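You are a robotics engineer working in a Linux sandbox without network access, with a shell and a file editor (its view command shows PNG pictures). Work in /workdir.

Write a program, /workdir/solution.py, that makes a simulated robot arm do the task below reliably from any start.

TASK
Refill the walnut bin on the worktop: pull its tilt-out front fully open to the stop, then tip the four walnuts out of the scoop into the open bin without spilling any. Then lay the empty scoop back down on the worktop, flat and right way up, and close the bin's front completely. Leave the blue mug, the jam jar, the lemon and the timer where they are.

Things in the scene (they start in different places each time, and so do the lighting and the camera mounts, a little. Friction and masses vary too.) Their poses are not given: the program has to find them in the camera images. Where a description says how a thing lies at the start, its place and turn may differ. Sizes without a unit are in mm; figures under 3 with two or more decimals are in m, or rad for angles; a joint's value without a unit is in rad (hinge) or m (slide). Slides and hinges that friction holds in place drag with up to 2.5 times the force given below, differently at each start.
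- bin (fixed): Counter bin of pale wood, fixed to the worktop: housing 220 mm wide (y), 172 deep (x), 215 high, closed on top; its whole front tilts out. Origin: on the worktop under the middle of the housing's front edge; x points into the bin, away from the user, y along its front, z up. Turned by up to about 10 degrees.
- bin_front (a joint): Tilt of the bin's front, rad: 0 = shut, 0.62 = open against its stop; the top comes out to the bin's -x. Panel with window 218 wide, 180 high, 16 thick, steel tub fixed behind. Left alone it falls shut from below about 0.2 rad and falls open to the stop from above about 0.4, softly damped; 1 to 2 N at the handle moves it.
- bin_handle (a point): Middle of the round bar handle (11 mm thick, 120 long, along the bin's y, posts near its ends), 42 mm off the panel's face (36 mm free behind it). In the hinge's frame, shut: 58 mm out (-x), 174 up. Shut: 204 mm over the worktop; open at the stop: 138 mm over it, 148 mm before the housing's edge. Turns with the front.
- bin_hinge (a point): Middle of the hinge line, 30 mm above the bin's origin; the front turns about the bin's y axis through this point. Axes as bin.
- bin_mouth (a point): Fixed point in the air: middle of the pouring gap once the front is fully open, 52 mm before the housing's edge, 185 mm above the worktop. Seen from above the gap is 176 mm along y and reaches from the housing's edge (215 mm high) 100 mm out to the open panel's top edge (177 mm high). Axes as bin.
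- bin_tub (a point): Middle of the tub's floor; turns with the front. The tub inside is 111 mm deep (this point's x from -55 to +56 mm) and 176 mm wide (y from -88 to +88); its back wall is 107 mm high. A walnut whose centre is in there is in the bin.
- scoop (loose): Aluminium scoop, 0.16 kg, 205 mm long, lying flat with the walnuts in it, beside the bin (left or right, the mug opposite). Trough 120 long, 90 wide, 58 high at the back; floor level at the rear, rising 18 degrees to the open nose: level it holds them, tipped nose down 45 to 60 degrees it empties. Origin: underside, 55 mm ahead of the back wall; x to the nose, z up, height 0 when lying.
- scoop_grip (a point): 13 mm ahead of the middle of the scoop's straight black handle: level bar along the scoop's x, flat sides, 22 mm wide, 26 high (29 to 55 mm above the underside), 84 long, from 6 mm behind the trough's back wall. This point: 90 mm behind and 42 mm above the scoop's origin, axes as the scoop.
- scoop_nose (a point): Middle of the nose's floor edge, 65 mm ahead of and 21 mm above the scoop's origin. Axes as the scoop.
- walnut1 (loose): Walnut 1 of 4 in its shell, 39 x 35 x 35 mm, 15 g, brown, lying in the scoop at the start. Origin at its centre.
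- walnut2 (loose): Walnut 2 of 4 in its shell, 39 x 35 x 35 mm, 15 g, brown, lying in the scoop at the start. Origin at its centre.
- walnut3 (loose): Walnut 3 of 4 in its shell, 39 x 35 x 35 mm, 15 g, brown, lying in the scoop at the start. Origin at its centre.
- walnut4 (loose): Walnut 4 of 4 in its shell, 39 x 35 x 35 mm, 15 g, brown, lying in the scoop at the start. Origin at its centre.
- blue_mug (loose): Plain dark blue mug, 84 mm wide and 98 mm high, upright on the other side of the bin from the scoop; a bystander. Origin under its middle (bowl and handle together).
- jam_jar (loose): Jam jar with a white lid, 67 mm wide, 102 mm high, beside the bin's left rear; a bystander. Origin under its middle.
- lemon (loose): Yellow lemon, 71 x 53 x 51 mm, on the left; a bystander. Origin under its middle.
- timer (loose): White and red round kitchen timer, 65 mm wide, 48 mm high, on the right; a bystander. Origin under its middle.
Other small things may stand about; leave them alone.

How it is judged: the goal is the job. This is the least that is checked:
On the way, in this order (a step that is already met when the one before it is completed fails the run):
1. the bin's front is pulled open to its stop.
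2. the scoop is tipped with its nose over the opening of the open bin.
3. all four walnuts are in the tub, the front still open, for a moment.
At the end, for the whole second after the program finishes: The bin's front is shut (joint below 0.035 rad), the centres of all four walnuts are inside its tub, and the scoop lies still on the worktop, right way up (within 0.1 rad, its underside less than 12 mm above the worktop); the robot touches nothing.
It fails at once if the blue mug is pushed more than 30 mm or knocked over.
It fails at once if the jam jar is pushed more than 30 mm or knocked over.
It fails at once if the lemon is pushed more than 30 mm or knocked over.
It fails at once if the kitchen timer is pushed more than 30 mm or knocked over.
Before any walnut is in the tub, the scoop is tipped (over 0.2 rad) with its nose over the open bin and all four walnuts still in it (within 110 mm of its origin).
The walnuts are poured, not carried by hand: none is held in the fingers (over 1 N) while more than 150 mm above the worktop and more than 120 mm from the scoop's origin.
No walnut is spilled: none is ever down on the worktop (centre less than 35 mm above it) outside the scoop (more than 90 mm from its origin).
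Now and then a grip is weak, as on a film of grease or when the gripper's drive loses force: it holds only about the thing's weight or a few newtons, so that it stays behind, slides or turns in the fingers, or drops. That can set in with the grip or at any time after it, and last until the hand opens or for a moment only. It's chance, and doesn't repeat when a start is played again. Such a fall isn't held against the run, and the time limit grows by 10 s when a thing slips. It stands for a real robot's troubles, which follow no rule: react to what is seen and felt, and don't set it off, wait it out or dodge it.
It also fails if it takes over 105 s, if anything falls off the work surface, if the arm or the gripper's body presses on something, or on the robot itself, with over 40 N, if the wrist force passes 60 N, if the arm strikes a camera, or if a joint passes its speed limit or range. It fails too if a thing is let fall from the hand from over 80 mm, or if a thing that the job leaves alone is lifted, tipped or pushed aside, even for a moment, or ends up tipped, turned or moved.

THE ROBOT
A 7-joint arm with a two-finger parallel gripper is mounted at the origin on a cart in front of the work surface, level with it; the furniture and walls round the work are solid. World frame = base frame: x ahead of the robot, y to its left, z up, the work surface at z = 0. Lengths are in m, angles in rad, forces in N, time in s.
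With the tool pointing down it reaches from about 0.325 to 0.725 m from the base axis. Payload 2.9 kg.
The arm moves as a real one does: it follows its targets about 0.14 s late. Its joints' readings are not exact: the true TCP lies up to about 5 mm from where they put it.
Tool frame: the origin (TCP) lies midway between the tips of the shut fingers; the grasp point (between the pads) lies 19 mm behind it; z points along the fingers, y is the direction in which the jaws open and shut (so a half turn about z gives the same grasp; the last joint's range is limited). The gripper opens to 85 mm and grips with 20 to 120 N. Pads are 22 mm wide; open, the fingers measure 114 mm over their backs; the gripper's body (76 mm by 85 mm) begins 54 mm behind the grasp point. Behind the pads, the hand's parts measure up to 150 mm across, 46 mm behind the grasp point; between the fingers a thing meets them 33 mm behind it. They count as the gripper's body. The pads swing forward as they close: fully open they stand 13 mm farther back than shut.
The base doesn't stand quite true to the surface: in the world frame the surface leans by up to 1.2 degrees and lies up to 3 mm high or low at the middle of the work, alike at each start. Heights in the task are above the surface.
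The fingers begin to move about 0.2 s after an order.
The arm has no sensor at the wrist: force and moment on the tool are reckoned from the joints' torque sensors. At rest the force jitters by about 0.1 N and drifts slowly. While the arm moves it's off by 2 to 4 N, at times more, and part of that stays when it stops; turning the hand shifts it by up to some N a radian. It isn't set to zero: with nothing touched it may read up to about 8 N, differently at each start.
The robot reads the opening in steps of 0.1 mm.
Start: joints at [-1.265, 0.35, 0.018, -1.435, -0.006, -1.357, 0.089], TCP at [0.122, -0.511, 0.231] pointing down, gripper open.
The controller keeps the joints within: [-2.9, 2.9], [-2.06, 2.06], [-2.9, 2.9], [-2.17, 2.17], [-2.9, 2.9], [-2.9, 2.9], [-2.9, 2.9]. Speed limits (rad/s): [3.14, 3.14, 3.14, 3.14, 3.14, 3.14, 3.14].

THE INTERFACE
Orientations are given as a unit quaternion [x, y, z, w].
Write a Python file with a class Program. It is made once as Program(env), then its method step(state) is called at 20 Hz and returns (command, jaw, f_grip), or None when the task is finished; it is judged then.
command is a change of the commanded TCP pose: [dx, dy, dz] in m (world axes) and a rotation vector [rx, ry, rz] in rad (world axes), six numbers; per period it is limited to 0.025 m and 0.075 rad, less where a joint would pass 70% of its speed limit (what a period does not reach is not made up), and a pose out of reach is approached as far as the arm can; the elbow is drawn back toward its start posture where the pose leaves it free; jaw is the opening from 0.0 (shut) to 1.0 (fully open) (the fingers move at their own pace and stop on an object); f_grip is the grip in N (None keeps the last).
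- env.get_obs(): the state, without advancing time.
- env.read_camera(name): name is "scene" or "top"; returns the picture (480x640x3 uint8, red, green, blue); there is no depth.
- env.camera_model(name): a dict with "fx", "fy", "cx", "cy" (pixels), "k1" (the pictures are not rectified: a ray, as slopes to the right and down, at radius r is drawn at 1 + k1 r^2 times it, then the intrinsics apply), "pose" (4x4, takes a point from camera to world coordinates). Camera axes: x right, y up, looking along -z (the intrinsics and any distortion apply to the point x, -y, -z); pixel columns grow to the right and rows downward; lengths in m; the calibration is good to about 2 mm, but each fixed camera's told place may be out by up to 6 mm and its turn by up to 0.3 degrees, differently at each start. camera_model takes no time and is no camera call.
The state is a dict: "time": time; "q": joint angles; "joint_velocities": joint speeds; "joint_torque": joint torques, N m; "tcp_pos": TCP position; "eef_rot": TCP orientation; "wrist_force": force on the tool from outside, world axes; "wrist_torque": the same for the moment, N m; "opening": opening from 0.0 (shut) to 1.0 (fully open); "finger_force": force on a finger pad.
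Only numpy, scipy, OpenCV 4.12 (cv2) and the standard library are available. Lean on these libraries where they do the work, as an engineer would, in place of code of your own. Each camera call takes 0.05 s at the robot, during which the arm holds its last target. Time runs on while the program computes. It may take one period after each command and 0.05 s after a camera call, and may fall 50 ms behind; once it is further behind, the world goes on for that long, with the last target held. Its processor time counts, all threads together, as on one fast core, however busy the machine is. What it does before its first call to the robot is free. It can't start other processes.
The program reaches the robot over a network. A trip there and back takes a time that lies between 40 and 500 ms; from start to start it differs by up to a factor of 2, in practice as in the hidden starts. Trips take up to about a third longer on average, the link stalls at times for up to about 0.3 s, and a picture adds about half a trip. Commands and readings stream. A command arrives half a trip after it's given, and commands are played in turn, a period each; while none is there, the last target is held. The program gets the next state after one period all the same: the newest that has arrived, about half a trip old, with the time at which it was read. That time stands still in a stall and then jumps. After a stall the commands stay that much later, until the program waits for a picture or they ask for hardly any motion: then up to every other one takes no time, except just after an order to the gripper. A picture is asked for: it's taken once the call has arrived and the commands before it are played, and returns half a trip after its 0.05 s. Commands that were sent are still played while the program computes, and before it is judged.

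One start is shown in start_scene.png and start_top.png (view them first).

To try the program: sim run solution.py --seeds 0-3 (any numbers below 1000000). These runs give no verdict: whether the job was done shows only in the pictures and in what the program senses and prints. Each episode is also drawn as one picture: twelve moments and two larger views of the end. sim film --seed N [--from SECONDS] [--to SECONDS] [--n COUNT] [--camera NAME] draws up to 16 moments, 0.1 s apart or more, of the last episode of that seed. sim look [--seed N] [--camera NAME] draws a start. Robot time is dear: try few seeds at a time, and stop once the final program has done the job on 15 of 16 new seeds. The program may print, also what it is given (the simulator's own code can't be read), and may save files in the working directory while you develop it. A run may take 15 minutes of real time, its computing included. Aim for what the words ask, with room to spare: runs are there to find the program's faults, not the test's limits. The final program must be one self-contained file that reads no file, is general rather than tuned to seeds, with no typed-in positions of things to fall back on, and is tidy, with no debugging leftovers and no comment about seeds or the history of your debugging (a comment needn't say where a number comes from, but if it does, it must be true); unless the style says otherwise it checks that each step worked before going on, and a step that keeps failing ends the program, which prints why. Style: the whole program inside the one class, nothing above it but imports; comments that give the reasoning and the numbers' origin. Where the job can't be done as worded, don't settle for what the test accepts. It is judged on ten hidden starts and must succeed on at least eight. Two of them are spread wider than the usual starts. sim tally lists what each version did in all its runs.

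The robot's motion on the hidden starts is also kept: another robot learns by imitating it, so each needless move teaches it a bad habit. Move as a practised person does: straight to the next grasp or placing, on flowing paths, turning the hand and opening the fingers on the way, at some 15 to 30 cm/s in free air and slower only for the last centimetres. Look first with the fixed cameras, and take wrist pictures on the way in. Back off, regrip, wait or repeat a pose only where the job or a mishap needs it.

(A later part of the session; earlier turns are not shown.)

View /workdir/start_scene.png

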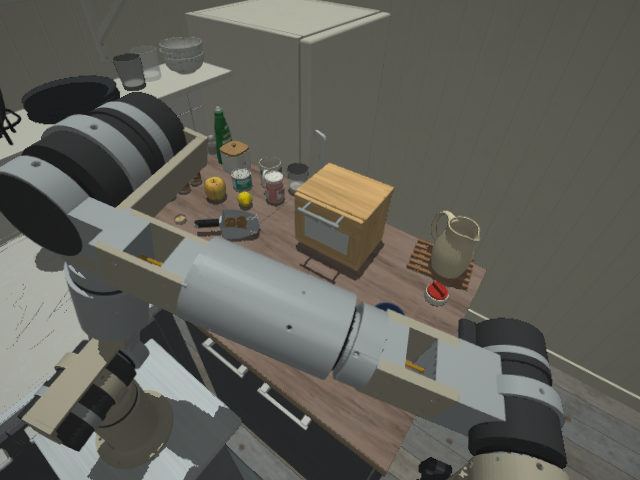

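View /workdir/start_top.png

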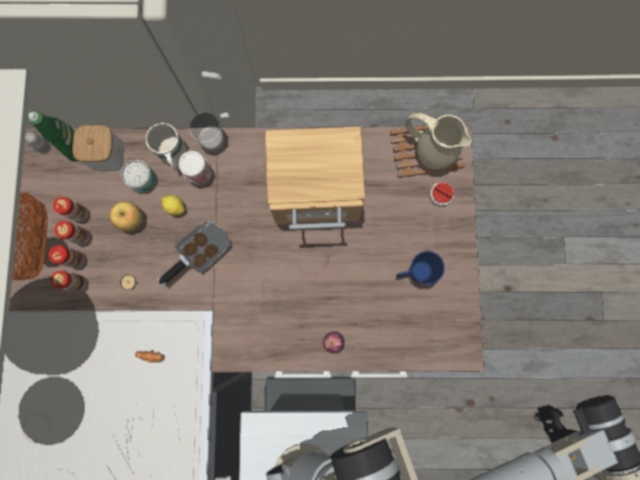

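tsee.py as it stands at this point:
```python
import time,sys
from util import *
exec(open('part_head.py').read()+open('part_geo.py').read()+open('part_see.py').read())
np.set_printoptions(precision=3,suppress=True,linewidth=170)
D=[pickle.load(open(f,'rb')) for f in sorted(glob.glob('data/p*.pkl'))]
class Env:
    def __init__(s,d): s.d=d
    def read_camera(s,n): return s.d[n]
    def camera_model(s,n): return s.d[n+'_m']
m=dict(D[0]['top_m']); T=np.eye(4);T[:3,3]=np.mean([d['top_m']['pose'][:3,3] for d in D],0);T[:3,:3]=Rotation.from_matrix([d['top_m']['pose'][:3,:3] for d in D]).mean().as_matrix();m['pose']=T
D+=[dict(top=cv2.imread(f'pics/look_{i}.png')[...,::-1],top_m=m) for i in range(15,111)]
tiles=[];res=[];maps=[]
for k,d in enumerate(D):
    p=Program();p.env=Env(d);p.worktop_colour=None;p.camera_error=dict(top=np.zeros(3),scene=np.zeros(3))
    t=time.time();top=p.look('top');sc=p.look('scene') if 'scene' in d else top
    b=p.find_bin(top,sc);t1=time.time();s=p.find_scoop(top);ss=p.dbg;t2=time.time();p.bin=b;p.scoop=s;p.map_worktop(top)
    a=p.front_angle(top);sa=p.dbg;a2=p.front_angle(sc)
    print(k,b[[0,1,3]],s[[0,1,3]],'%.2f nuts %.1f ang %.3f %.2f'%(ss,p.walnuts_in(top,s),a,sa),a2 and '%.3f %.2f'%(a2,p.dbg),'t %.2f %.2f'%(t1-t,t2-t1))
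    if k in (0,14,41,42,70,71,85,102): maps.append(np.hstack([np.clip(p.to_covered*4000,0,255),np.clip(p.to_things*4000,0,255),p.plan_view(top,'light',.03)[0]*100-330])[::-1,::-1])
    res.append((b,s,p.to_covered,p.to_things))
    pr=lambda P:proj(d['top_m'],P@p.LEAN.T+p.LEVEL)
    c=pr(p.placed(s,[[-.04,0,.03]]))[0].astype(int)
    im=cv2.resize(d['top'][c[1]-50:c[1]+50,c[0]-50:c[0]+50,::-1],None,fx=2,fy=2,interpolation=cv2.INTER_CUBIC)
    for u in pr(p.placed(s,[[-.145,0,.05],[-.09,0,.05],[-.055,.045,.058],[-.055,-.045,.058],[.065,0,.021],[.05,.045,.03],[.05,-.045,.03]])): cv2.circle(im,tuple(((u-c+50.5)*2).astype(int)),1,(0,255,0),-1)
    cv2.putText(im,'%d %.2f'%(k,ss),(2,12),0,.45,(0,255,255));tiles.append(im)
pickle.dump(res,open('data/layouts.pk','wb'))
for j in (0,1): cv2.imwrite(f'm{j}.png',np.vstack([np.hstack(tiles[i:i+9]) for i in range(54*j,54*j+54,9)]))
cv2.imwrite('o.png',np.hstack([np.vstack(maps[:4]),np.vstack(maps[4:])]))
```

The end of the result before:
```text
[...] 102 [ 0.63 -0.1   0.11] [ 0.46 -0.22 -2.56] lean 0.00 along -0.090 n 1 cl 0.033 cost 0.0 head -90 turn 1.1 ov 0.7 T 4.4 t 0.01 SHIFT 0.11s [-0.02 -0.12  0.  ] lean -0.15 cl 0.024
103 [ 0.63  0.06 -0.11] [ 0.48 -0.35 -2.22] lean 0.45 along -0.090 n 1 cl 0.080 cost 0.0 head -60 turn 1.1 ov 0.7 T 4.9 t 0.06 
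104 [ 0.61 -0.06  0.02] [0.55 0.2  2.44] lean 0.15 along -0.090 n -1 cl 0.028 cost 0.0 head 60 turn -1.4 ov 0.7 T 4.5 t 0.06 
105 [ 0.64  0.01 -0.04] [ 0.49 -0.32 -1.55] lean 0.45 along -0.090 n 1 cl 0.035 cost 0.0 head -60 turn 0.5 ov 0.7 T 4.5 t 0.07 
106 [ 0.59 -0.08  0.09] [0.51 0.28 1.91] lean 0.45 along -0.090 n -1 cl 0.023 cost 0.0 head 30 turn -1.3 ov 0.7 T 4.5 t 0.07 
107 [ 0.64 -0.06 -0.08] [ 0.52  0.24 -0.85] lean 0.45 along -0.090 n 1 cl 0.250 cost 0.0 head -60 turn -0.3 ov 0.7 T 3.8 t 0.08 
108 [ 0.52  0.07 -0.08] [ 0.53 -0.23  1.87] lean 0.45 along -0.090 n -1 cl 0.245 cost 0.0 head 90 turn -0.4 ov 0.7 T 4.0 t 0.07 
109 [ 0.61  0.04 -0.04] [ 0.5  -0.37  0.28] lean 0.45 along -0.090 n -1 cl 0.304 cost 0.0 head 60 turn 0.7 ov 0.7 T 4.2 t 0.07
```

```bash
cd /workdir; OMP_NUM_THREADS=1 python3 tsee.py 2>&1 | grep -o '^[0-9]* \|[0-9.]* nuts [0-9.]*' | paste - - | sort -k2 -n | sed -n '1,8p'; python3 -c "
import cv2,pickle
print(pickle.load(open('data/layouts.pk','rb'))[41][:2])
a=cv2.imread('m0.png')[800:1000,1000:1200];b=cv2.imread('pics/look_42.png')[200:400,100:300]
cv2.imwrite('o.png',cv2.resize(cv2.hconcat([a,b]),None,fx=3,fy=3))"; time sim run dev.py --seeds 0-3
```

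View /workdir/o.png

```text
1.07 nuts 3.2	86 
1.19 nuts 2.8	96 
1.19 nuts 3.6	97 
1.20 nuts 3.3	90 
1.28 nuts 2.6	100 
1.30 nuts 3.2	102 
1.31 nuts 3.4	88 
1.34 nuts 3.5	
(array([ 0.53917616, -0.01526644,  0.        ,  0.02640625,  0.        ,
        0.        ]), array([ 0.824     ,  0.54125   ,  0.        , -1.64659265,  0.        ,
        0.        ]))
seed 0: ran (26.35 s, 0.21 s of it while the program computed)
  peaks (forces smoothed over 0.04 s; joint_speed as a share of its limit): {'wrist_N': 16.48, 'joint_speed': 0.66}
  printed:
    [ 0.627 -0.013  0.    -0.161  0.     0.   ] [ 0.531  0.272  0.    -0.278  0.     0.   ] namespace(grasp=namespace(point=array([-0.09 ,  0.   ,  0.046]), lean=0.15, half_turns=1, clearance=np.float64(0.16357589760930505), cost=0.7500000000000001), heading=np.float64(-0.6845362755982989), pitch=1.0, overlap=0.7, cost=np.float64(0.8250000000000001))
    front scene 0.6040000000000005 0.74045277
    scoop [ 0.531  0.269  0.    -0.269  0.     0.   ] 1.103854 [ 0.531  0.272  0.    -0.278  0.     0.   ] 0.0
    front scene -0.02799999999999997 0.4896779
    /workdir/data/run_2375.pkl
seed 1: ran (25.12 s, 0.19 s of it while the program computed)
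  peaks (forces smoothed over 0.04 s; joint_speed as a share of its limit): {'wrist_N': 17.76, 'joint_speed': 0.6}
  printed:
    [ 0.569 -0.028  0.     0.137  0.     0.   ] [0.518 0.292 0.    0.15  0.    0.   ] namespace(grasp=namespace(point=array([-0.09 ,  0.   ,  0.046]), lean=-0.15, half_turns=0, clearance=np.float64(0.1450914111035879), cost=1.5), heading=np.float64(-0.9106350511965979), pitch=1.0, overlap=0.7, cost=np.float64(2.175))
    front scene 0.6000000000000005 0.6729821
    scoop [0.517 0.296 0.    0.18  0.    0.   ] 1.291855 [0.518 0.292 0.    0.15  0.    0.   ] 0.0
    front scene None 0.37214327
    front top -0.007999999999999952 0.82208866
    /workdir/data/run_2377.pkl
seed 2: ran (27.47 s, 0.18 s of it while the program computed)
  peaks (forces smoothed over 0.04 s; joint_speed as a share of its limit): {'wrist_N': 11.21, 'joint_speed': 0.5}
  printed:
    [ 0.541 -0.126  0.    -0.134  0.     0.   ] [ 0.516  0.361  0.    -0.047  0.     0.   ] namespace(grasp=namespace(point=array([-0.09 ,  0.   ,  0.046]), lean=0.15, half_turns=1, clearance=np.float64(0.3004291484875003), cost=0.7500000000000001), heading=np.float64(-1.1812600511965978), pitch=1.0, overlap=0.7, cost=np.float64(1.4249999999999998))
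    front scene 0.5960000000000005 0.8025273
    scoop [ 0.516  0.361  0.    -0.047  0.     0.   ] 0.9287954 [ 0.516  0.361  0.    -0.047  0.     0.   ] 0.0
    front scene 0.6000000000000005 0.81737316
    /workdir/data/run_2378.pkl
seed 3: ran (30.37 s, 0.22 s of it while the program computed)
  peaks (forces smoothed over 0.04 s; joint_speed as a share of its limit): {'wrist_N': 23.25, 'joint_speed': 0.42}
  printed:
    [0.573 0.058 0.    0.025 0.    0.   ] [0.507 0.319 0.    1.082 0.    0.   ] namespace(grasp=namespace(point=array([-0.09 ,  0.   ,  0.046]), lean=0.0, half_turns=0, clearance=np.float64(0.03302235707573938), cost=1.125), heading=np.float64(1.0717288011965975), pitch=1.0, overlap=0.7, cost=np.float64(1.7999999999999998))
    front scene 0.6000000000000005 0.6523918
    scoop [0.505 0.321 0.    1.1   0.    0.   ] 1.4238795 [0.507 0.319 0.    1.082 0.    0.   ] 0.0
    front scene -0.023999999999999966 0.51696014
    /workdir/data/run_2376.pkl
seed 0 drawn, picture: /workdir/pics/film_19_0.png
seed 1 drawn, picture: /workdir/pics/film_19_1.png
seed 2 drawn, picture: /workdir/pics/film_19_2.png
seed 3 drawn, picture: /workdir/pics/film_19_3.png
4 run

real	2m0.377s
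user	0m0.027s
sys	0m0.027s
```

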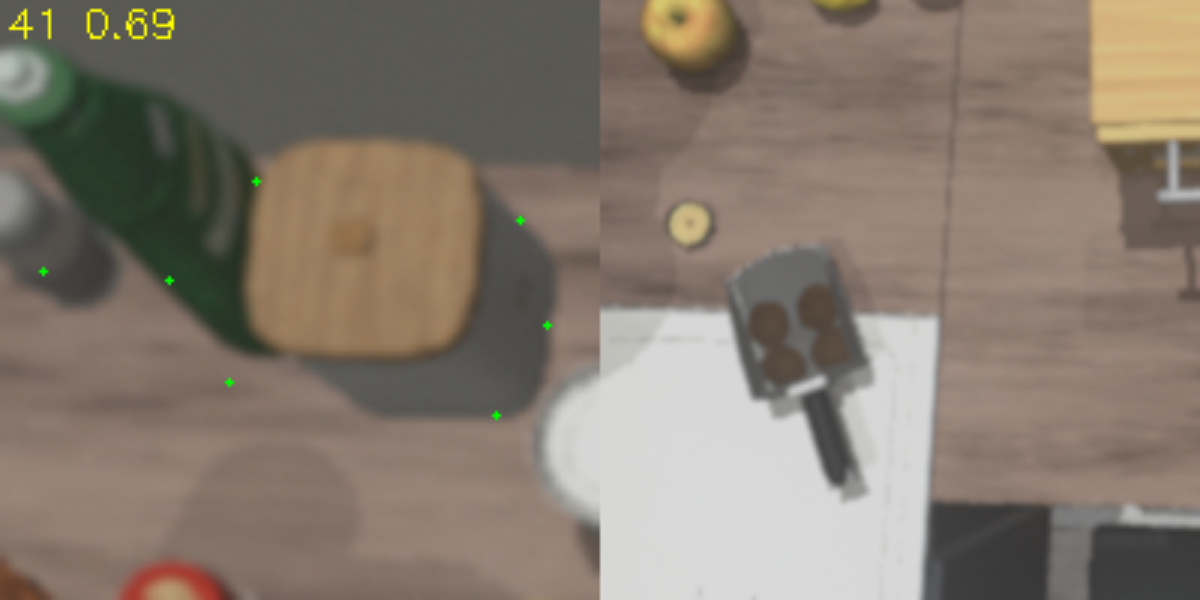

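View /workdir/pics/film_19_0.png

View /workdir/pics/film_19_2.png

```bash
cd /workdir; cat > show.py <<'E'
import pickle,sys,numpy as np
np.set_printoptions(precision=3,suppress=True,linewidth=200,sign=' ')
d=pickle.load(open(f'data/run_{sys.argv[1]}.pkl','rb'))
a,b,s=(float(x) for x in sys.argv[2:5])
for st,p,m,g,n in d['log'][::int(s)]:
    if a<=st['time']<=b: print('%.2f'%st['time'],p,((m-p)[:3]*1e3).round(),'F',st['wrist_force'].round(1),'g %.0f %.1f ff %.0f'%(g*1e3,st['opening']*85,st['finger_force']),'q4 %.2f q6 %.2f q7 %.2f'%tuple(st['q'][[3,5,6]]),n)
E
python3 show.py 2378 0 30 4
```

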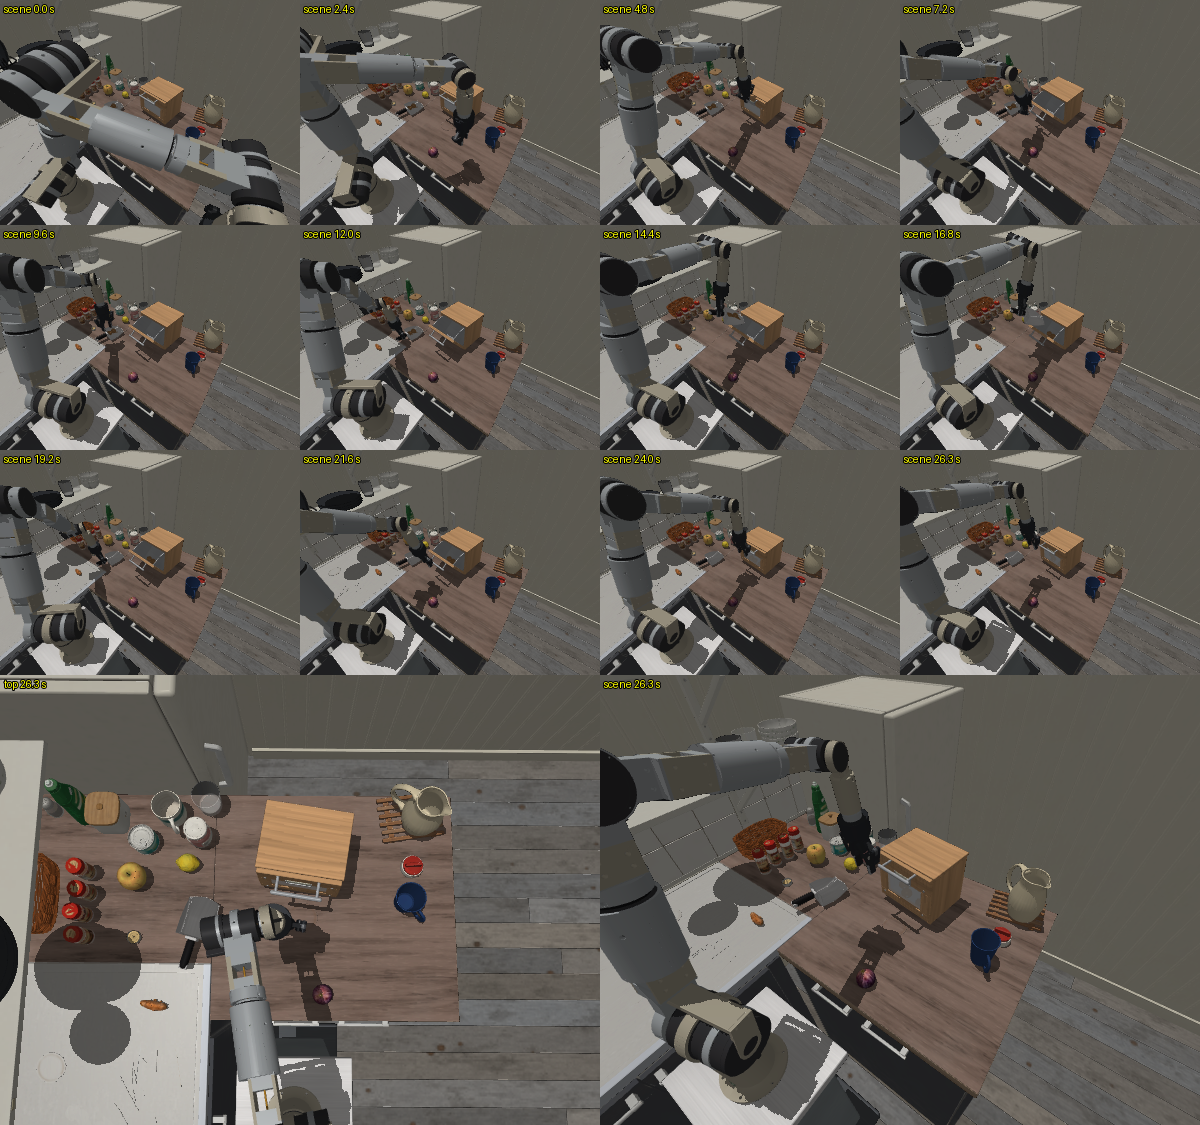

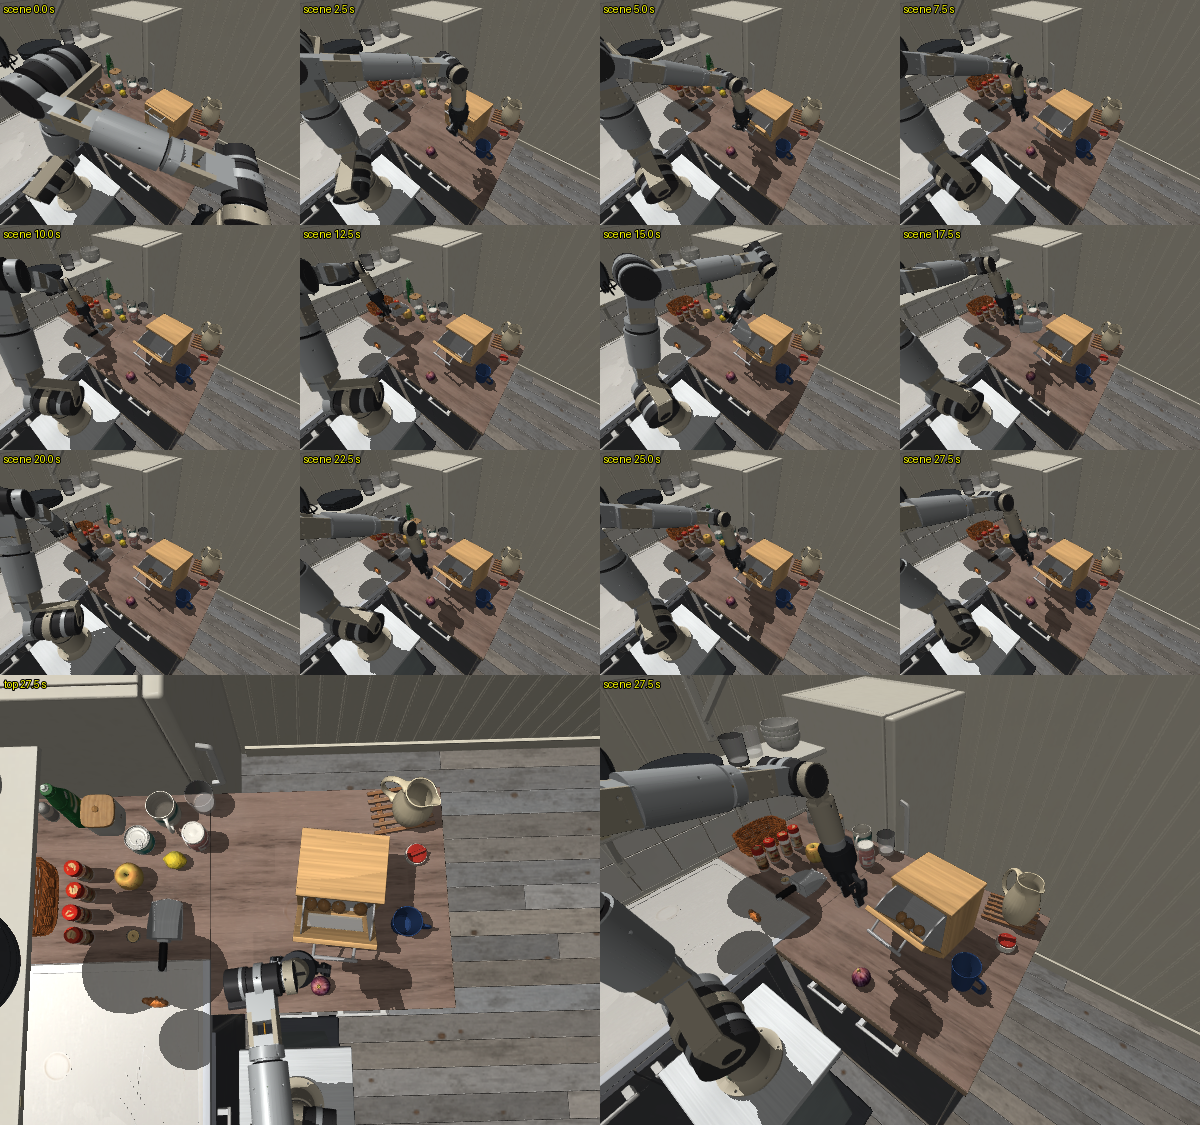

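```text
0.00 [ 0.127 -0.512  0.253 -1.336  0.009 -0.017] [ 3.  3. -2.] F [-0.1 -0.  -1.9] g 34 85.0 ff 0 q4 -1.44 q6 -1.36 q7 0.09 open_front/follow
0.72 [ 0.132 -0.506  0.253 -1.341  0.009 -0.016] [-1. -3. -2.] F [ 0.2 -0.2 -2.3] g 34 85.0 ff 0 q4 -1.44 q6 -1.36 q7 0.09 open_front/follow
0.93 [ 0.153 -0.483  0.254 -1.363  0.009 -0.009] [-22. -26.  -1.] F [-0.4 -0.9 -3.2] g 34 75.1 ff 0 q4 -1.44 q6 -1.36 q7 0.10 open_front/follow
1.12 [ 0.187 -0.444  0.255 -1.399  0.008  0.003] [-53. -53.  -0.] F [-1.8 -3.2 -1.6] g 34 46.3 ff 0 q4 -1.47 q6 -1.35 q7 0.14 open_front/follow
1.32 [ 0.224 -0.403  0.256 -1.438  0.007  0.015] [-58. -62.  -1.] F [-1.9 -1.  -2.6] g 34 34.0 ff 0 q4 -1.54 q6 -1.33 q7 0.24 open_front/follow
1.52 [ 0.261 -0.361  0.257 -1.477  0.006  0.028] [-56. -62.  -0.] F [-0.7 -1.6 -2.2] g 34 34.0 ff 0 q4 -1.61 q6 -1.32 q7 0.38 open_front/follow
1.73 [ 0.298 -0.32   0.259 -1.516  0.005  0.04 ] [-56. -63.  -0.] F [-1.1 -2.  -3.4] g 34 34.0 ff 0 q4 -1.67 q6 -1.30 q7 0.53 open_front/follow
1.93 [ 0.335 -0.278  0.26  -1.554  0.004  0.052] [-56. -63.  -0.] F [-1.  -1.5 -2.6] g 34 34.0 ff 0 q4 -1.71 q6 -1.29 q7 0.69 open_front/follow
2.12 [ 0.372 -0.236  0.261 -1.593  0.003  0.065] [-56. -63.  -0.] F [-0.8 -1.7 -1.9] g 34 34.0 ff 0 q4 -1.74 q6 -1.27 q7 0.85 open_front/follow
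2.33 [ 0.409 -0.195  0.262 -1.632  0.002  0.077] [-56. -62.  -0.] F [-1.8 -1.7 -1.1] g 34 34.0 ff 0 q4 -1.75 q6 -1.26 q7 1.02 open_front/follow
2.52 [ 0.444 -0.155  0.264 -1.67   0.001  0.089] [-56. -59.  -1.] F [-1.3 -1.  -2. ] g 34 34.0 ff 0 q4 -1.75 q6 -1.25 q7 1.20 open_front/follow
2.73 [ 0.47  -0.126  0.258 -1.696  0.     0.097] [-48. -46.   7.] F [ 0.2 -1.3 -2.5] g 34 34.0 ff 0 q4 -1.74 q6 -1.24 q7 1.37 open_front/follow
2.92 [ 0.481 -0.118  0.234 -1.705  0.     0.1  ] [-26. -20.  29.] F [-1.3 -0.8 -2.2] g 34 34.0 ff 0 q4 -1.71 q6 -1.22 q7 1.52 open_front/follow
3.12 [ 0.483 -0.118  0.213 -1.705 -0.     0.1  ] [-8. -1. 37.] F [-0.8 -0.9 -1.1] g 34 34.0 ff 0 q4 -1.71 q6 -1.18 q7 1.59 open_front/follow
3.33 [ 0.483 -0.118  0.21  -1.705 -0.     0.1  ] [-2.  1. 15.] F [-0.  -0.8 -0.8] g 9 34.0 ff 0 q4 -1.73 q6 -1.12 q7 1.61 open_front/follow
3.52 [ 0.483 -0.118  0.21  -1.705 -0.     0.1  ] [-1. -0.  3.] F [-0.4 -2.2 -0.8] g 9 34.0 ff 0 q4 -1.75 q6 -1.09 q7 1.61 open_front/wait
3.73 [ 0.483 -0.118  0.21  -1.705 -0.     0.1  ] [-0. -2.  1.] F [-0.6 -1.6 -0.6] g 9 15.8 ff 1 q4 -1.74 q6 -1.09 q7 1.60 open_front/wait
3.92 [ 0.482 -0.118  0.209 -1.705 -0.     0.1  ] [-0. -2.  0.] F [-0.8 -0.5  5.5] g 9 10.1 ff 22 q4 -1.74 q6 -1.09 q7 1.59 open_front/follow
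4.12 [ 0.472 -0.116  0.206 -1.705 -0.     0.103] [ 9. -3.  4.] F [-0.1 -1.4  4.7] g 9 10.1 ff 22 q4 -1.74 q6 -1.09 q7 1.59 open_front/follow
4.33 [ 0.453 -0.114  0.197 -1.705 -0.     0.107] [25. -5. 12.] F [-0.6 -0.6 10.1] g 9 10.1 ff 23 q4 -1.75 q6 -1.08 q7 1.58 open_front/follow
4.53 [ 0.433 -0.111  0.184 -1.705 -0.     0.113] [30. -6. 18.] F [-1.4 -1.2  7.3] g 9 10.1 ff 22 q4 -1.80 q6 -1.05 q7 1.58 open_front/follow
4.72 [ 0.415 -0.109  0.169 -1.705 -0.     0.118] [29. -6. 21.] F [ 0.5 -0.7  2.2] g 9 10.1 ff 22 q4 -1.87 q6 -1.00 q7 1.57 open_front/follow
4.92 [ 0.401 -0.107  0.153 -1.705 -0.     0.122] [25. -5. 22.] F [ 1.  -2.1 -0.5] g 26 10.1 ff 22 q4 -1.94 q6 -0.95 q7 1.56 open_front/follow
5.12 [ 0.395 -0.106  0.145 -1.705 -0.     0.125] [14. -4. 15.] F [ 1.2 -2.1 -1.3] g 26 10.1 ff 22 q4 -2.01 q6 -0.89 q7 1.55 open_front/follow
5.33 [ 0.394 -0.106  0.144 -1.705 -0.     0.125] [ 3. -1.  4.] F [-0.4 -1.6 -0.7] g 26 25.9 ff 0 q4 -2.06 q6 -0.86 q7 1.55 open_front/follow
5.53 [ 0.393 -0.106  0.147 -1.705 -0.     0.125] [ 0. -0. -3.] F [-1.1 -1.  -1.3] g 26 25.9 ff 0 q4 -2.07 q6 -0.84 q7 1.55 take_scoop/follow
5.72 [ 0.391 -0.105  0.168 -1.703  0.     0.125] [  3.  -1. -23.] F [-0.  -1.5 -0.8] g 26 25.9 ff 0 q4 -2.07 q6 -0.84 q7 1.55 take_scoop/follow
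5.92 [ 0.388 -0.1    0.191 -1.653  0.002  0.124] [  2.  -6. -35.] F [-1.5 -2.  -2.8] g 26 25.9 ff 0 q4 -2.06 q6 -0.87 q7 1.55 take_scoop/follow
6.12 [ 0.388 -0.084  0.196 -1.491  0.007  0.119] [ -0. -20. -16.] F [-0.9 -2.1 -2.2] g 26 25.9 ff 0 q4 -2.02 q6 -0.94 q7 1.53 take_scoop/follow
6.33 [ 0.39  -0.061  0.194 -1.26   0.014  0.113] [ -3. -32.   0.] F [-0.5 -2.2 -2.2] g 26 25.9 ff 0 q4 -2.00 q6 -0.99 q7 1.43 take_scoop/follow
6.53 [ 0.391 -0.038  0.192 -1.023  0.021  0.107] [ -5. -38.   4.] F [-0.6 -2.1 -2.6] g 26 25.9 ff 0 q4 -2.00 q6 -1.01 q7 1.25 take_scoop/follow
6.72 [ 0.393 -0.015  0.189 -0.786  0.029  0.101] [ -4. -38.   6.] F [-0.  -0.2 -1.7] g 26 25.9 ff 0 q4 -1.99 q6 -1.03 q7 1.04 take_scoop/follow
6.92 [ 0.394  0.008  0.187 -0.549  0.036  0.095] [ -4. -38.   6.] F [-0.2 -1.3 -1.9] g 46 25.9 ff 0 q4 -1.98 q6 -1.05 q7 0.84 take_scoop/follow
7.12 [ 0.396  0.032  0.184 -0.312  0.044  0.089] [ -4. -38.   6.] F [-0.1 -0.  -1.4] g 46 29.6 ff 0 q4 -1.97 q6 -1.07 q7 0.66 take_scoop/follow
7.33 [ 0.397  0.055  0.182 -0.075  0.051  0.083] [ -4. -38.   6.] F [-0.6  0.7 -2.1] g 46 46.0 ff 0 q4 -1.95 q6 -1.09 q7 0.48 take_scoop/follow
7.53 [ 0.399  0.078  0.18   0.162  0.058  0.076] [ -4. -37.   6.] F [-0.2 -0.5 -0.4] g 46 46.0 ff 0 q4 -1.93 q6 -1.11 q7 0.32 take_scoop/follow
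7.72 [ 0.4    0.101  0.177  0.399  0.066  0.07 ] [ -3. -37.   6.] F [-1.5 -0.1 -2.8] g 46 46.0 ff 0 q4 -1.91 q6 -1.13 q7 0.16 take_scoop/follow
7.92 [ 0.402  0.124  0.175  0.636  0.073  0.064] [ -2. -37.   6.] F [-1.8  0.  -1.8] g 46 46.0 ff 0 q4 -1.89 q6 -1.15 q7 0.00 take_scoop/follow
8.12 [ 0.403  0.148  0.172  0.873  0.081  0.058] [ -2. -37.   6.] F [-2.2  0.3 -0.8] g 46 46.0 ff 0 q4 -1.87 q6 -1.16 q7 -0.15 take_scoop/follow
8.32 [ 0.405  0.171  0.17   1.11   0.088  0.052] [ -2. -37.   6.] F [-1.4  0.6 -2.1] g 46 46.0 ff 0 q4 -1.85 q6 -1.17 q7 -0.30 take_scoop/follow
8.53 [ 0.406  0.194  0.168  1.347  0.095  0.046] [ -2. -37.   6.] F [-2.9 -0.  -2.4] g 46 46.0 ff 0 q4 -1.83 q6 -1.18 q7 -0.44 take_scoop/follow
8.72 [ 0.408  0.217  0.165  1.584  0.103  0.039] [ -2. -37.   6.] F [-1.6  0.7 -2.6] g 46 46.0 ff 0 q4 -1.81 q6 -1.18 q7 -0.59 take_scoop/follow
8.93 [ 0.409  0.241  0.163  1.821  0.11   0.033] [ -2. -39.   6.] F [-2.6 -0.  -2.6] g 46 46.0 ff 0 q4 -1.80 q6 -1.18 q7 -0.75 take_scoop/follow
9.12 [ 0.411  0.264  0.16   2.058  0.118  0.027] [ -2. -40.   6.] F [-2.6 -2.5 -3.4] g 46 46.0 ff 0 q4 -1.79 q6 -1.17 q7 -0.91 take_scoop/follow
9.32 [ 0.412  0.287  0.158  2.295  0.125  0.021] [ -2. -40.   6.] F [-3.  -0.6 -1.4] g 46 46.0 ff 0 q4 -1.78 q6 -1.15 q7 -1.07 take_scoop/follow
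9.53 [ 0.414  0.31   0.156  2.532  0.132  0.015] [ -2. -40.   6.] F [-3.8 -1.9 -2.6] g 46 46.0 ff 0 q4 -1.77 q6 -1.13 q7 -1.24 take_scoop/follow
9.72 [ 0.415  0.333  0.153  2.769  0.14   0.008] [ -1. -40.   6.] F [-2.7 -1.2 -2.3] g 46 46.0 ff 0 q4 -1.76 q6 -1.10 q7 -1.42 take_scoop/follow
9.93 [ 0.417  0.354  0.15   2.976  0.146  0.003] [ -1. -37.   7.] F [-4.2 -1.6 -2.1] g 46 46.0 ff 0 q4 -1.76 q6 -1.07 q7 -1.61 take_scoop/follow
10.12 [ 0.418  0.364  0.131  3.08   0.15   0.   ] [ -0. -25.  23.] F [-2.9 -1.9 -1.9] g 46 46.0 ff 0 q4 -1.75 q6 -1.03 q7 -1.80 take_scoop/follow
10.32 [ 0.421  0.365  0.087  3.095  0.15   0.   ] [ -3. -10.  58.] F [-3.2 -2.  -1.5] g 46 46.0 ff 0 q4 -1.74 q6 -0.99 q7 -1.93 take_scoop/follow
10.53 [ 0.425  0.365  0.053  3.095  0.15   0.   ] [-3. -1. 61.] F [-3.  -1.2 -1. ] g 46 46.0 ff 0 q4 -1.76 q6 -0.91 q7 -1.96 take_scoop/follow
10.72 [ 0.426  0.365  0.046  3.095  0.15   0.   ] [ 1. -2. 27.] F [-3.  -1.6 -2.4] g 0 46.0 ff 0 q4 -1.79 q6 -0.82 q7 -1.94 take_scoop/follow
10.93 [ 0.426  0.365  0.046  3.095  0.15   0.   ] [ 2. -1.  7.] F [-2.5 -2.3 -2.3] g 0 46.0 ff 0 q4 -1.79 q6 -0.78 q7 -1.94 take_scoop/wait
11.35 [ 0.426  0.365  0.047  3.095  0.15   0.   ] [-1. -1. -1.] F [-3.  -2.   1.9] g 0 20.5 ff 89 q4 -1.79 q6 -0.76 q7 -1.95 pour/follow
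11.55 [ 0.426  0.365  0.065  3.095  0.15   0.   ] [ -0.  -1. -19.] F [-2.7 -1.8 -1.7] g 0 20.5 ff 88 q4 -1.78 q6 -0.76 q7 -1.96 pour/follow
11.75 [ 0.426  0.365  0.109  3.095  0.15   0.   ] [ -3.  -0. -58.] F [-1.5 -1.6 -5.9] g 0 20.5 ff 88 q4 -1.77 q6 -0.78 q7 -1.98 pour/follow
11.95 [ 0.426  0.365  0.164  3.095  0.15   0.   ] [ -3.   2. -80.] F [-2.2 -0.5 -5.5] g 0 20.5 ff 88 q4 -1.74 q6 -0.85 q7 -2.03 pour/follow
12.15 [ 0.426  0.363  0.218  3.09   0.15   0.   ] [ -2.   4. -84.] F [-2.4 -0.1 -5.4] g 0 20.5 ff 88 q4 -1.68 q6 -0.96 q7 -2.07 pour/follow
12.35 [ 0.425  0.346  0.262  3.027  0.15   0.   ] [ -2.  21. -73.] F [-2.4 -0.4 -5.6] g 0 20.5 ff 88 q4 -1.61 q6 -1.09 q7 -2.11 pour/follow
12.55 [ 0.425  0.302  0.28   2.871  0.15   0.   ] [ -1.  58. -40.] F [-2.7 -0.2 -5.1] g 0 20.5 ff 88 q4 -1.53 q6 -1.21 q7 -2.12 pour/follow
12.75 [ 0.425  0.247  0.281  2.676  0.15   0.   ] [-3. 86. -9.] F [-3.1  1.3 -5.1] g 0 20.5 ff 88 q4 -1.52 q6 -1.27 q7 -2.07 pour/follow
12.95 [ 0.424  0.191  0.281  2.478  0.15   0.   ] [-1. 92.  1.] F [-1.9  1.1 -4.1] g 0 20.5 ff 88 q4 -1.56 q6 -1.29 q7 -1.97 pour/follow
13.15 [ 0.424  0.135  0.281  2.281  0.15   0.   ] [  1.  90.   2.] F [-2.7  0.5 -4.2] g 0 20.5 ff 88 q4 -1.62 q6 -1.29 q7 -1.87 pour/follow
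13.35 [ 0.423  0.083  0.281  2.096  0.147  0.   ] [  2.  85.   2.] F [-3.1  0.4 -4.9] g 0 20.5 ff 88 q4 -1.66 q6 -1.30 q7 -1.78 pour/follow
13.55 [ 0.424  0.051  0.286  1.985  0.106  0.   ] [ 2. 63. -2.] F [-2.8  1.2 -4.5] g 0 20.5 ff 88 q4 -1.69 q6 -1.31 q7 -1.69 pour/follow
13.75 [ 0.425  0.04   0.296  1.961  0.004  0.   ] [ -1.  28. -13.] F [-2.5  1.1 -4.8] g 0 20.5 ff 88 q4 -1.69 q6 -1.32 q7 -1.66 pour/follow
13.95 [ 0.428  0.033  0.308  1.96  -0.124  0.   ] [ -5.  14. -16.] F [-3.3  1.4 -4.7] g 0 20.5 ff 88 q4 -1.65 q6 -1.36 q7 -1.72 pour/follow
14.15 [ 0.431  0.024  0.319  1.96  -0.253  0.   ] [ -7.  15. -16.] F [-2.1  0.7 -5.1] g 0 20.5 ff 88 q4 -1.58 q6 -1.44 q7 -1.83 pour/follow
14.35 [ 0.436  0.013  0.329  1.96  -0.382  0.   ] [ -7.  18. -14.] F [-4.2 -0.2 -5. ] g 0 20.5 ff 88 q4 -1.50 q6 -1.53 q7 -1.95 pour/follow
14.55 [ 0.441  0.001  0.337  1.96  -0.511  0.   ] [ -8.  20. -11.] F [-3.4  1.7 -4.5] g 0 20.5 ff 88 q4 -1.42 q6 -1.63 q7 -2.05 pour/follow
14.75 [ 0.447 -0.014  0.343  1.96  -0.64   0.   ] [-9. 22. -9.] F [-3.1  1.6 -5. ] g 0 20.5 ff 88 q4 -1.35 q6 -1.74 q7 -2.12 pour/follow
14.95 [ 0.453 -0.029  0.347  1.96  -0.761  0.   ] [-9. 22. -6.] F [-3.   1.4 -3.5] g 0 20.5 ff 92 q4 -1.27 q6 -1.85 q7 -2.17 pour/follow
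15.15 [ 0.457 -0.038  0.349  1.96  -0.834  0.   ] [-7. 16. -3.] F [-3.5  0.8 -3.2] g 0 20.5 ff 92 q4 -1.20 q6 -1.95 q7 -2.19 pour/follow
15.35 [ 0.458 -0.04   0.349  1.96  -0.85   0.   ] [-3.  5. -1.] F [-2.6  0.5 -3.5] g 0 20.5 ff 92 q4 -1.16 q6 -2.02 q7 -2.20 pour/follow
15.55 [ 0.458 -0.04   0.349  1.96  -0.85   0.   ] [-1.  1.  0.] F [-3.7  1.2 -2.6] g 0 20.5 ff 92 q4 -1.14 q6 -2.05 q7 -2.19 pour/wait
15.75 [ 0.458 -0.04   0.349  1.96  -0.85   0.   ] [ 0.  1.  1.] F [-4.3  0.2 -4.2] g 0 20.5 ff 92 q4 -1.14 q6 -2.05 q7 -2.19 pour/wait
15.95 [ 0.458 -0.04   0.349  1.96  -0.844  0.   ] [ 1. -1.  1.] F [-3.9  0.8 -2.4] g 0 20.5 ff 92 q4 -1.14 q6 -2.05 q7 -2.18 pour/follow
16.15 [ 0.454 -0.03   0.347  1.96  -0.769  0.   ] [  5. -11.   1.] F [-3.  -0.1 -2.6] g 0 20.5 ff 92 q4 -1.15 q6 -2.04 q7 -2.17 pour/follow
16.35 [ 0.444 -0.007  0.341  1.96  -0.583  0.   ] [ 11. -30.   7.] F [-1.5 -1.1 -3.3] g 0 20.5 ff 92 q4 -1.17 q6 -2.01 q7 -2.17 pour/follow
16.55 [ 0.435  0.016  0.327  1.96  -0.35   0.   ] [ 14. -38.  18.] F [-1.7 -1.  -2.4] g 0 20.5 ff 92 q4 -1.25 q6 -1.91 q7 -2.14 pour/follow
16.75 [ 0.428  0.034  0.307  1.961 -0.117  0.   ] [ 11. -29.  27.] F [-2.7 -1.8 -2.7] g 0 20.5 ff 92 q4 -1.38 q6 -1.74 q7 -2.07 pour/follow
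16.95 [ 0.424  0.05   0.289  1.985  0.069  0.   ] [  6. -18.  29.] F [-2.3 -0.3 -3.1] g 0 20.5 ff 92 q4 -1.52 q6 -1.55 q7 -1.94 pour/follow
17.15 [ 0.423  0.083  0.282  2.096  0.144  0.   ] [ -0. -37.  17.] F [-3.6 -0.1 -3.7] g 0 20.5 ff 92 q4 -1.66 q6 -1.41 q7 -1.76 pour/follow
17.35 [ 0.424  0.135  0.281  2.281  0.15   0.   ] [ -4. -65.   5.] F [-3.3 -0.9 -3.6] g 0 20.5 ff 92 q4 -1.74 q6 -1.34 q7 -1.65 pour/follow
17.55 [ 0.424  0.191  0.281  2.478  0.15   0.   ] [ -5. -79.   3.] F [-3.8 -1.6 -3.7] g 0 20.5 ff 92 q4 -1.75 q6 -1.32 q7 -1.67 pour/follow
17.75 [ 0.425  0.247  0.281  2.676  0.15   0.   ] [ -6. -84.   1.] F [-2.9 -0.7 -5.3] g 0 20.5 ff 92 q4 -1.73 q6 -1.31 q7 -1.74 pour/follow
17.95 [ 0.425  0.302  0.28   2.871  0.15   0.   ] [ -5. -86.   2.] F [-3.5 -1.8 -3.4] g 0 20.5 ff 92 q4 -1.68 q6 -1.30 q7 -1.82 pour/follow
18.15 [ 0.425  0.346  0.262  3.027  0.15   0.   ] [ -4. -77.  20.] F [-2.8 -1.1 -4.3] g 0 20.5 ff 92 q4 -1.62 q6 -1.30 q7 -1.92 pour/follow
18.35 [ 0.426  0.363  0.219  3.09   0.15   0.   ] [ -3. -43.  55.] F [-2.8 -0.8 -2.3] g 0 20.5 ff 92 q4 -1.57 q6 -1.29 q7 -2.02 pour/follow
18.55 [ 0.426  0.365  0.164  3.095  0.15   0.   ] [-2. -9. 81.] F [-3.   0.3 -3. ] g 0 20.5 ff 92 q4 -1.57 q6 -1.21 q7 -2.07 pour/follow
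18.75 [ 0.426  0.365  0.11   3.095  0.15   0.   ] [-5.  3. 85.] F [-3.5 -0.5 -3.4] g 0 20.5 ff 92 q4 -1.63 q6 -1.10 q7 -2.07 pour/follow
18.95 [ 0.426  0.365  0.069  3.095  0.15   0.   ] [-3.  1. 72.] F [-3.2 -0.3 -3.7] g 0 20.5 ff 92 q4 -1.70 q6 -0.97 q7 -2.04 pour/follow
19.15 [ 0.426  0.365  0.052  3.095  0.15   0.   ] [ 1. -3. 41.] F [-2.6 -0.1 -3.2] g 0 20.5 ff 92 q4 -1.75 q6 -0.86 q7 -2.00 pour/follow
19.35 [ 0.426  0.365  0.047  3.095  0.15   0.   ] [-1. -0. 17.] F [-2.1 -1.7 -3.4] g 0 20.5 ff 92 q4 -1.77 q6 -0.79 q7 -1.99 pour/follow
19.55 [ 0.426  0.365  0.046  3.095  0.15   0.   ] [-1.  1.  5.] F [-4.2 -0.9 -3.4] g 0 20.5 ff 92 q4 -1.77 q6 -0.77 q7 -1.99 pour/follow
19.75 [ 0.426  0.365  0.046  3.095  0.15   0.   ] [-0. -1.  1.] F [-2.8 -1.7  1.5] g 46 20.5 ff 92 q4 -1.77 q6 -0.76 q7 -2.00 pour/let_go/wait
19.95 [ 0.426  0.365  0.046  3.095  0.15   0.   ] [-0. -0.  1.] F [-3.4 -1.6  4. ] g 46 20.5 ff 93 q4 -1.77 q6 -0.75 q7 -2.01 pour/let_go/wait
20.15 [ 0.425  0.365  0.047  3.095  0.15   0.   ] [-1. -2. -2.] F [-3.3 -1.4 -2.4] g 46 45.2 ff 0 q4 -1.76 q6 -0.76 q7 -2.02 shut_front/follow
20.35 [ 0.423  0.365  0.066  3.095  0.15   0.   ] [  2.  -1. -20.] F [-3.3 -1.7 -3.1] g 46 46.0 ff 0 q4 -1.76 q6 -0.75 q7 -2.03 shut_front/follow
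20.55 [ 0.419  0.365  0.111  3.095  0.15  -0.   ] [  4.  -1. -59.] F [-1.8 -0.9 -4.5] g 46 46.0 ff 0 q4 -1.75 q6 -0.77 q7 -2.04 shut_front/follow
20.75 [ 0.416  0.353  0.144  3.093  0.148 -0.   ] [  5.  12. -58.] F [-2.4 -0.6 -3.7] g 46 46.0 ff 0 q4 -1.72 q6 -0.84 q7 -2.06 shut_front/follow
20.95 [ 0.411  0.316  0.154  3.086  0.142 -0.   ] [  6.  45. -26.] F [-2.5 -0.4 -3.4] g 46 46.0 ff 0 q4 -1.70 q6 -0.93 q7 -2.09 shut_front/follow
21.15 [ 0.404  0.262  0.159  3.076  0.133 -0.   ] [ 9. 80. -7.] F [-2.7 -1.1 -2.1] g 46 46.0 ff 0 q4 -1.72 q6 -0.96 q7 -2.14 shut_front/follow
21.35 [ 0.397  0.208  0.164  3.065  0.125 -0.   ] [ 9. 86. -5.] F [-1.8 -0.3 -2.6] g 46 46.0 ff 0 q4 -1.80 q6 -0.95 q7 -2.22 shut_front/follow
21.55 [ 0.39   0.153  0.169  3.055  0.116 -0.   ] [12. 83. -5.] F [-1.4 -0.9 -2.8] g 46 46.0 ff 0 q4 -1.88 q6 -0.94 q7 -2.31 shut_front/follow
21.75 [ 0.383  0.098  0.175  3.045  0.107 -0.   ] [12. 83. -5.] F [-3.4 -0.  -1.9] g 46 46.0 ff 0 q4 -1.95 q6 -0.94 q7 -2.42 shut_front/follow
21.95 [ 0.376  0.043  0.18   3.035  0.098 -0.   ] [14. 84. -4.] F [-1.9  0.1 -2.7] g 46 46.0 ff 0 q4 -1.99 q6 -0.94 q7 -2.54 shut_front/follow
22.15 [ 0.369 -0.012  0.185  3.024  0.089 -0.   ] [14. 83. -4.] F [-4.   0.7 -1.6] g 46 46.0 ff 0 q4 -2.02 q6 -0.96 q7 -2.68 shut_front/follow
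22.35 [ 0.362 -0.063  0.189  3.015  0.081 -0.   ] [14. 79. -3.] F [-2.6  0.2 -2.1] g 46 46.0 ff 0 q4 -2.03 q6 -0.98 q7 -2.83 shut_front/follow
22.55 [ 0.359 -0.094  0.181  3.009  0.076 -0.   ] [  2.  65.  10.] F [-1.4 -0.8 -2.5] g 46 46.0 ff 0 q4 -2.03 q6 -1.00 q7 -2.90 shut_front/follow
22.75 [ 0.36  -0.101  0.155  3.008  0.075 -0.   ] [-17.  45.  37.] F [-3.2 -1.4 -1.2] g 46 46.0 ff 0 q4 -2.03 q6 -1.01 q7 -2.91 shut_front/follow
22.95 [ 0.361 -0.101  0.139  3.008  0.075 -0.   ] [-24.  36.  40.] F [-2.3 -0.4 -1.2] g 46 46.0 ff 0 q4 -2.07 q6 -0.95 q7 -2.91 shut_front/follow
23.15 [ 0.362 -0.101  0.138  3.008  0.075 -0.   ] [-27.  37.  22.] F [-3.3 -1.5 -0.9] g 46 46.0 ff 0 q4 -2.13 q6 -0.89 q7 -2.91 shut_front/follow
23.64 [ 0.365 -0.102  0.138  3.008  0.075 -0.   ] [-30.  39.  12.] F [-3.3 -1.1 -1.2] g 46 46.0 ff 0 q4 -2.16 q6 -0.86 q7 -2.90 shut_front/follow
23.84 [ 0.379 -0.104  0.14   3.008  0.075 -0.   ] [-44.  42.  10.] F [-3.7 -2.2 -0.1] g 46 46.0 ff 0 q4 -2.16 q6 -0.86 q7 -2.90 shut_front/follow
24.04 [ 0.395 -0.106  0.159  3.008  0.075 -0.   ] [-54.  45. -10.] F [-5.  -0.6 -2.4] g 46 46.0 ff 0 q4 -2.16 q6 -0.86 q7 -2.90 shut_front/follow
24.24 [ 0.415 -0.109  0.176  3.008  0.075 -0.   ] [-59.  48. -16.] F [-4.2 -0.6 -3. ] g 46 46.0 ff 0 q4 -2.13 q6 -0.90 q7 -2.90 shut_front/follow
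24.44 [ 0.437 -0.112  0.191  3.008  0.075 -0.   ] [-63.  51. -12.] F [-2.5 -0.6 -3.4] g 46 46.0 ff 0 q4 -2.07 q6 -0.95 q7 -2.90 shut_front/follow
24.64 [ 0.453 -0.114  0.199  3.008  0.075 -0.   ] [-58.  52.  -4.] F [-4.2 -1.3 -1.6] g 46 46.0 ff 0 q4 -2.02 q6 -1.00 q7 -2.90 shut_front/follow
24.84 [ 0.456 -0.113  0.203  3.008  0.075 -0.   ] [-41.  52.   2.] F [-3.2  0.3 -2.2] g 46 46.0 ff 0 q4 -1.99 q6 -1.03 q7 -2.90 shut_front/follow
25.04 [ 0.445 -0.104  0.221  3.008  0.075 -0.   ] [-20.  41.  -9.] F [-3.6 -0.4 -3.7] g 46 46.0 ff 0 q4 -1.96 q6 -1.05 q7 -2.90 shut_front/follow
25.24 [ 0.426 -0.088  0.251  3.008  0.075 -0.   ] [ -5.  26. -30.] F [-2.  -1.  -3.7] g 46 46.0 ff 0 q4 -1.95 q6 -1.08 q7 -2.90 shut_front/follow
25.44 [ 0.414 -0.079  0.268  3.008  0.075 -0.   ] [ -9.  32. -21.] F [-3.3 -1.8 -2.9] g 46 46.0 ff 0 q4 -1.94 q6 -1.15 q7 -2.89 shut_front/follow
25.64 [ 0.413 -0.078  0.271  3.008  0.075 -0.   ] [-23.  46.   1.] F [-3.  -1.2 -1.8] g 46 46.0 ff 0 q4 -1.92 q6 -1.22 q7 -2.87 shut_front/follow
25.84 [ 0.413 -0.078  0.271  3.008  0.075 -0.   ] [-29.  51.  10.] F [-2.1 -0.9 -2.7] g 46 46.0 ff 0 q4 -1.91 q6 -1.24 q7 -2.86 shut_front/wait
```

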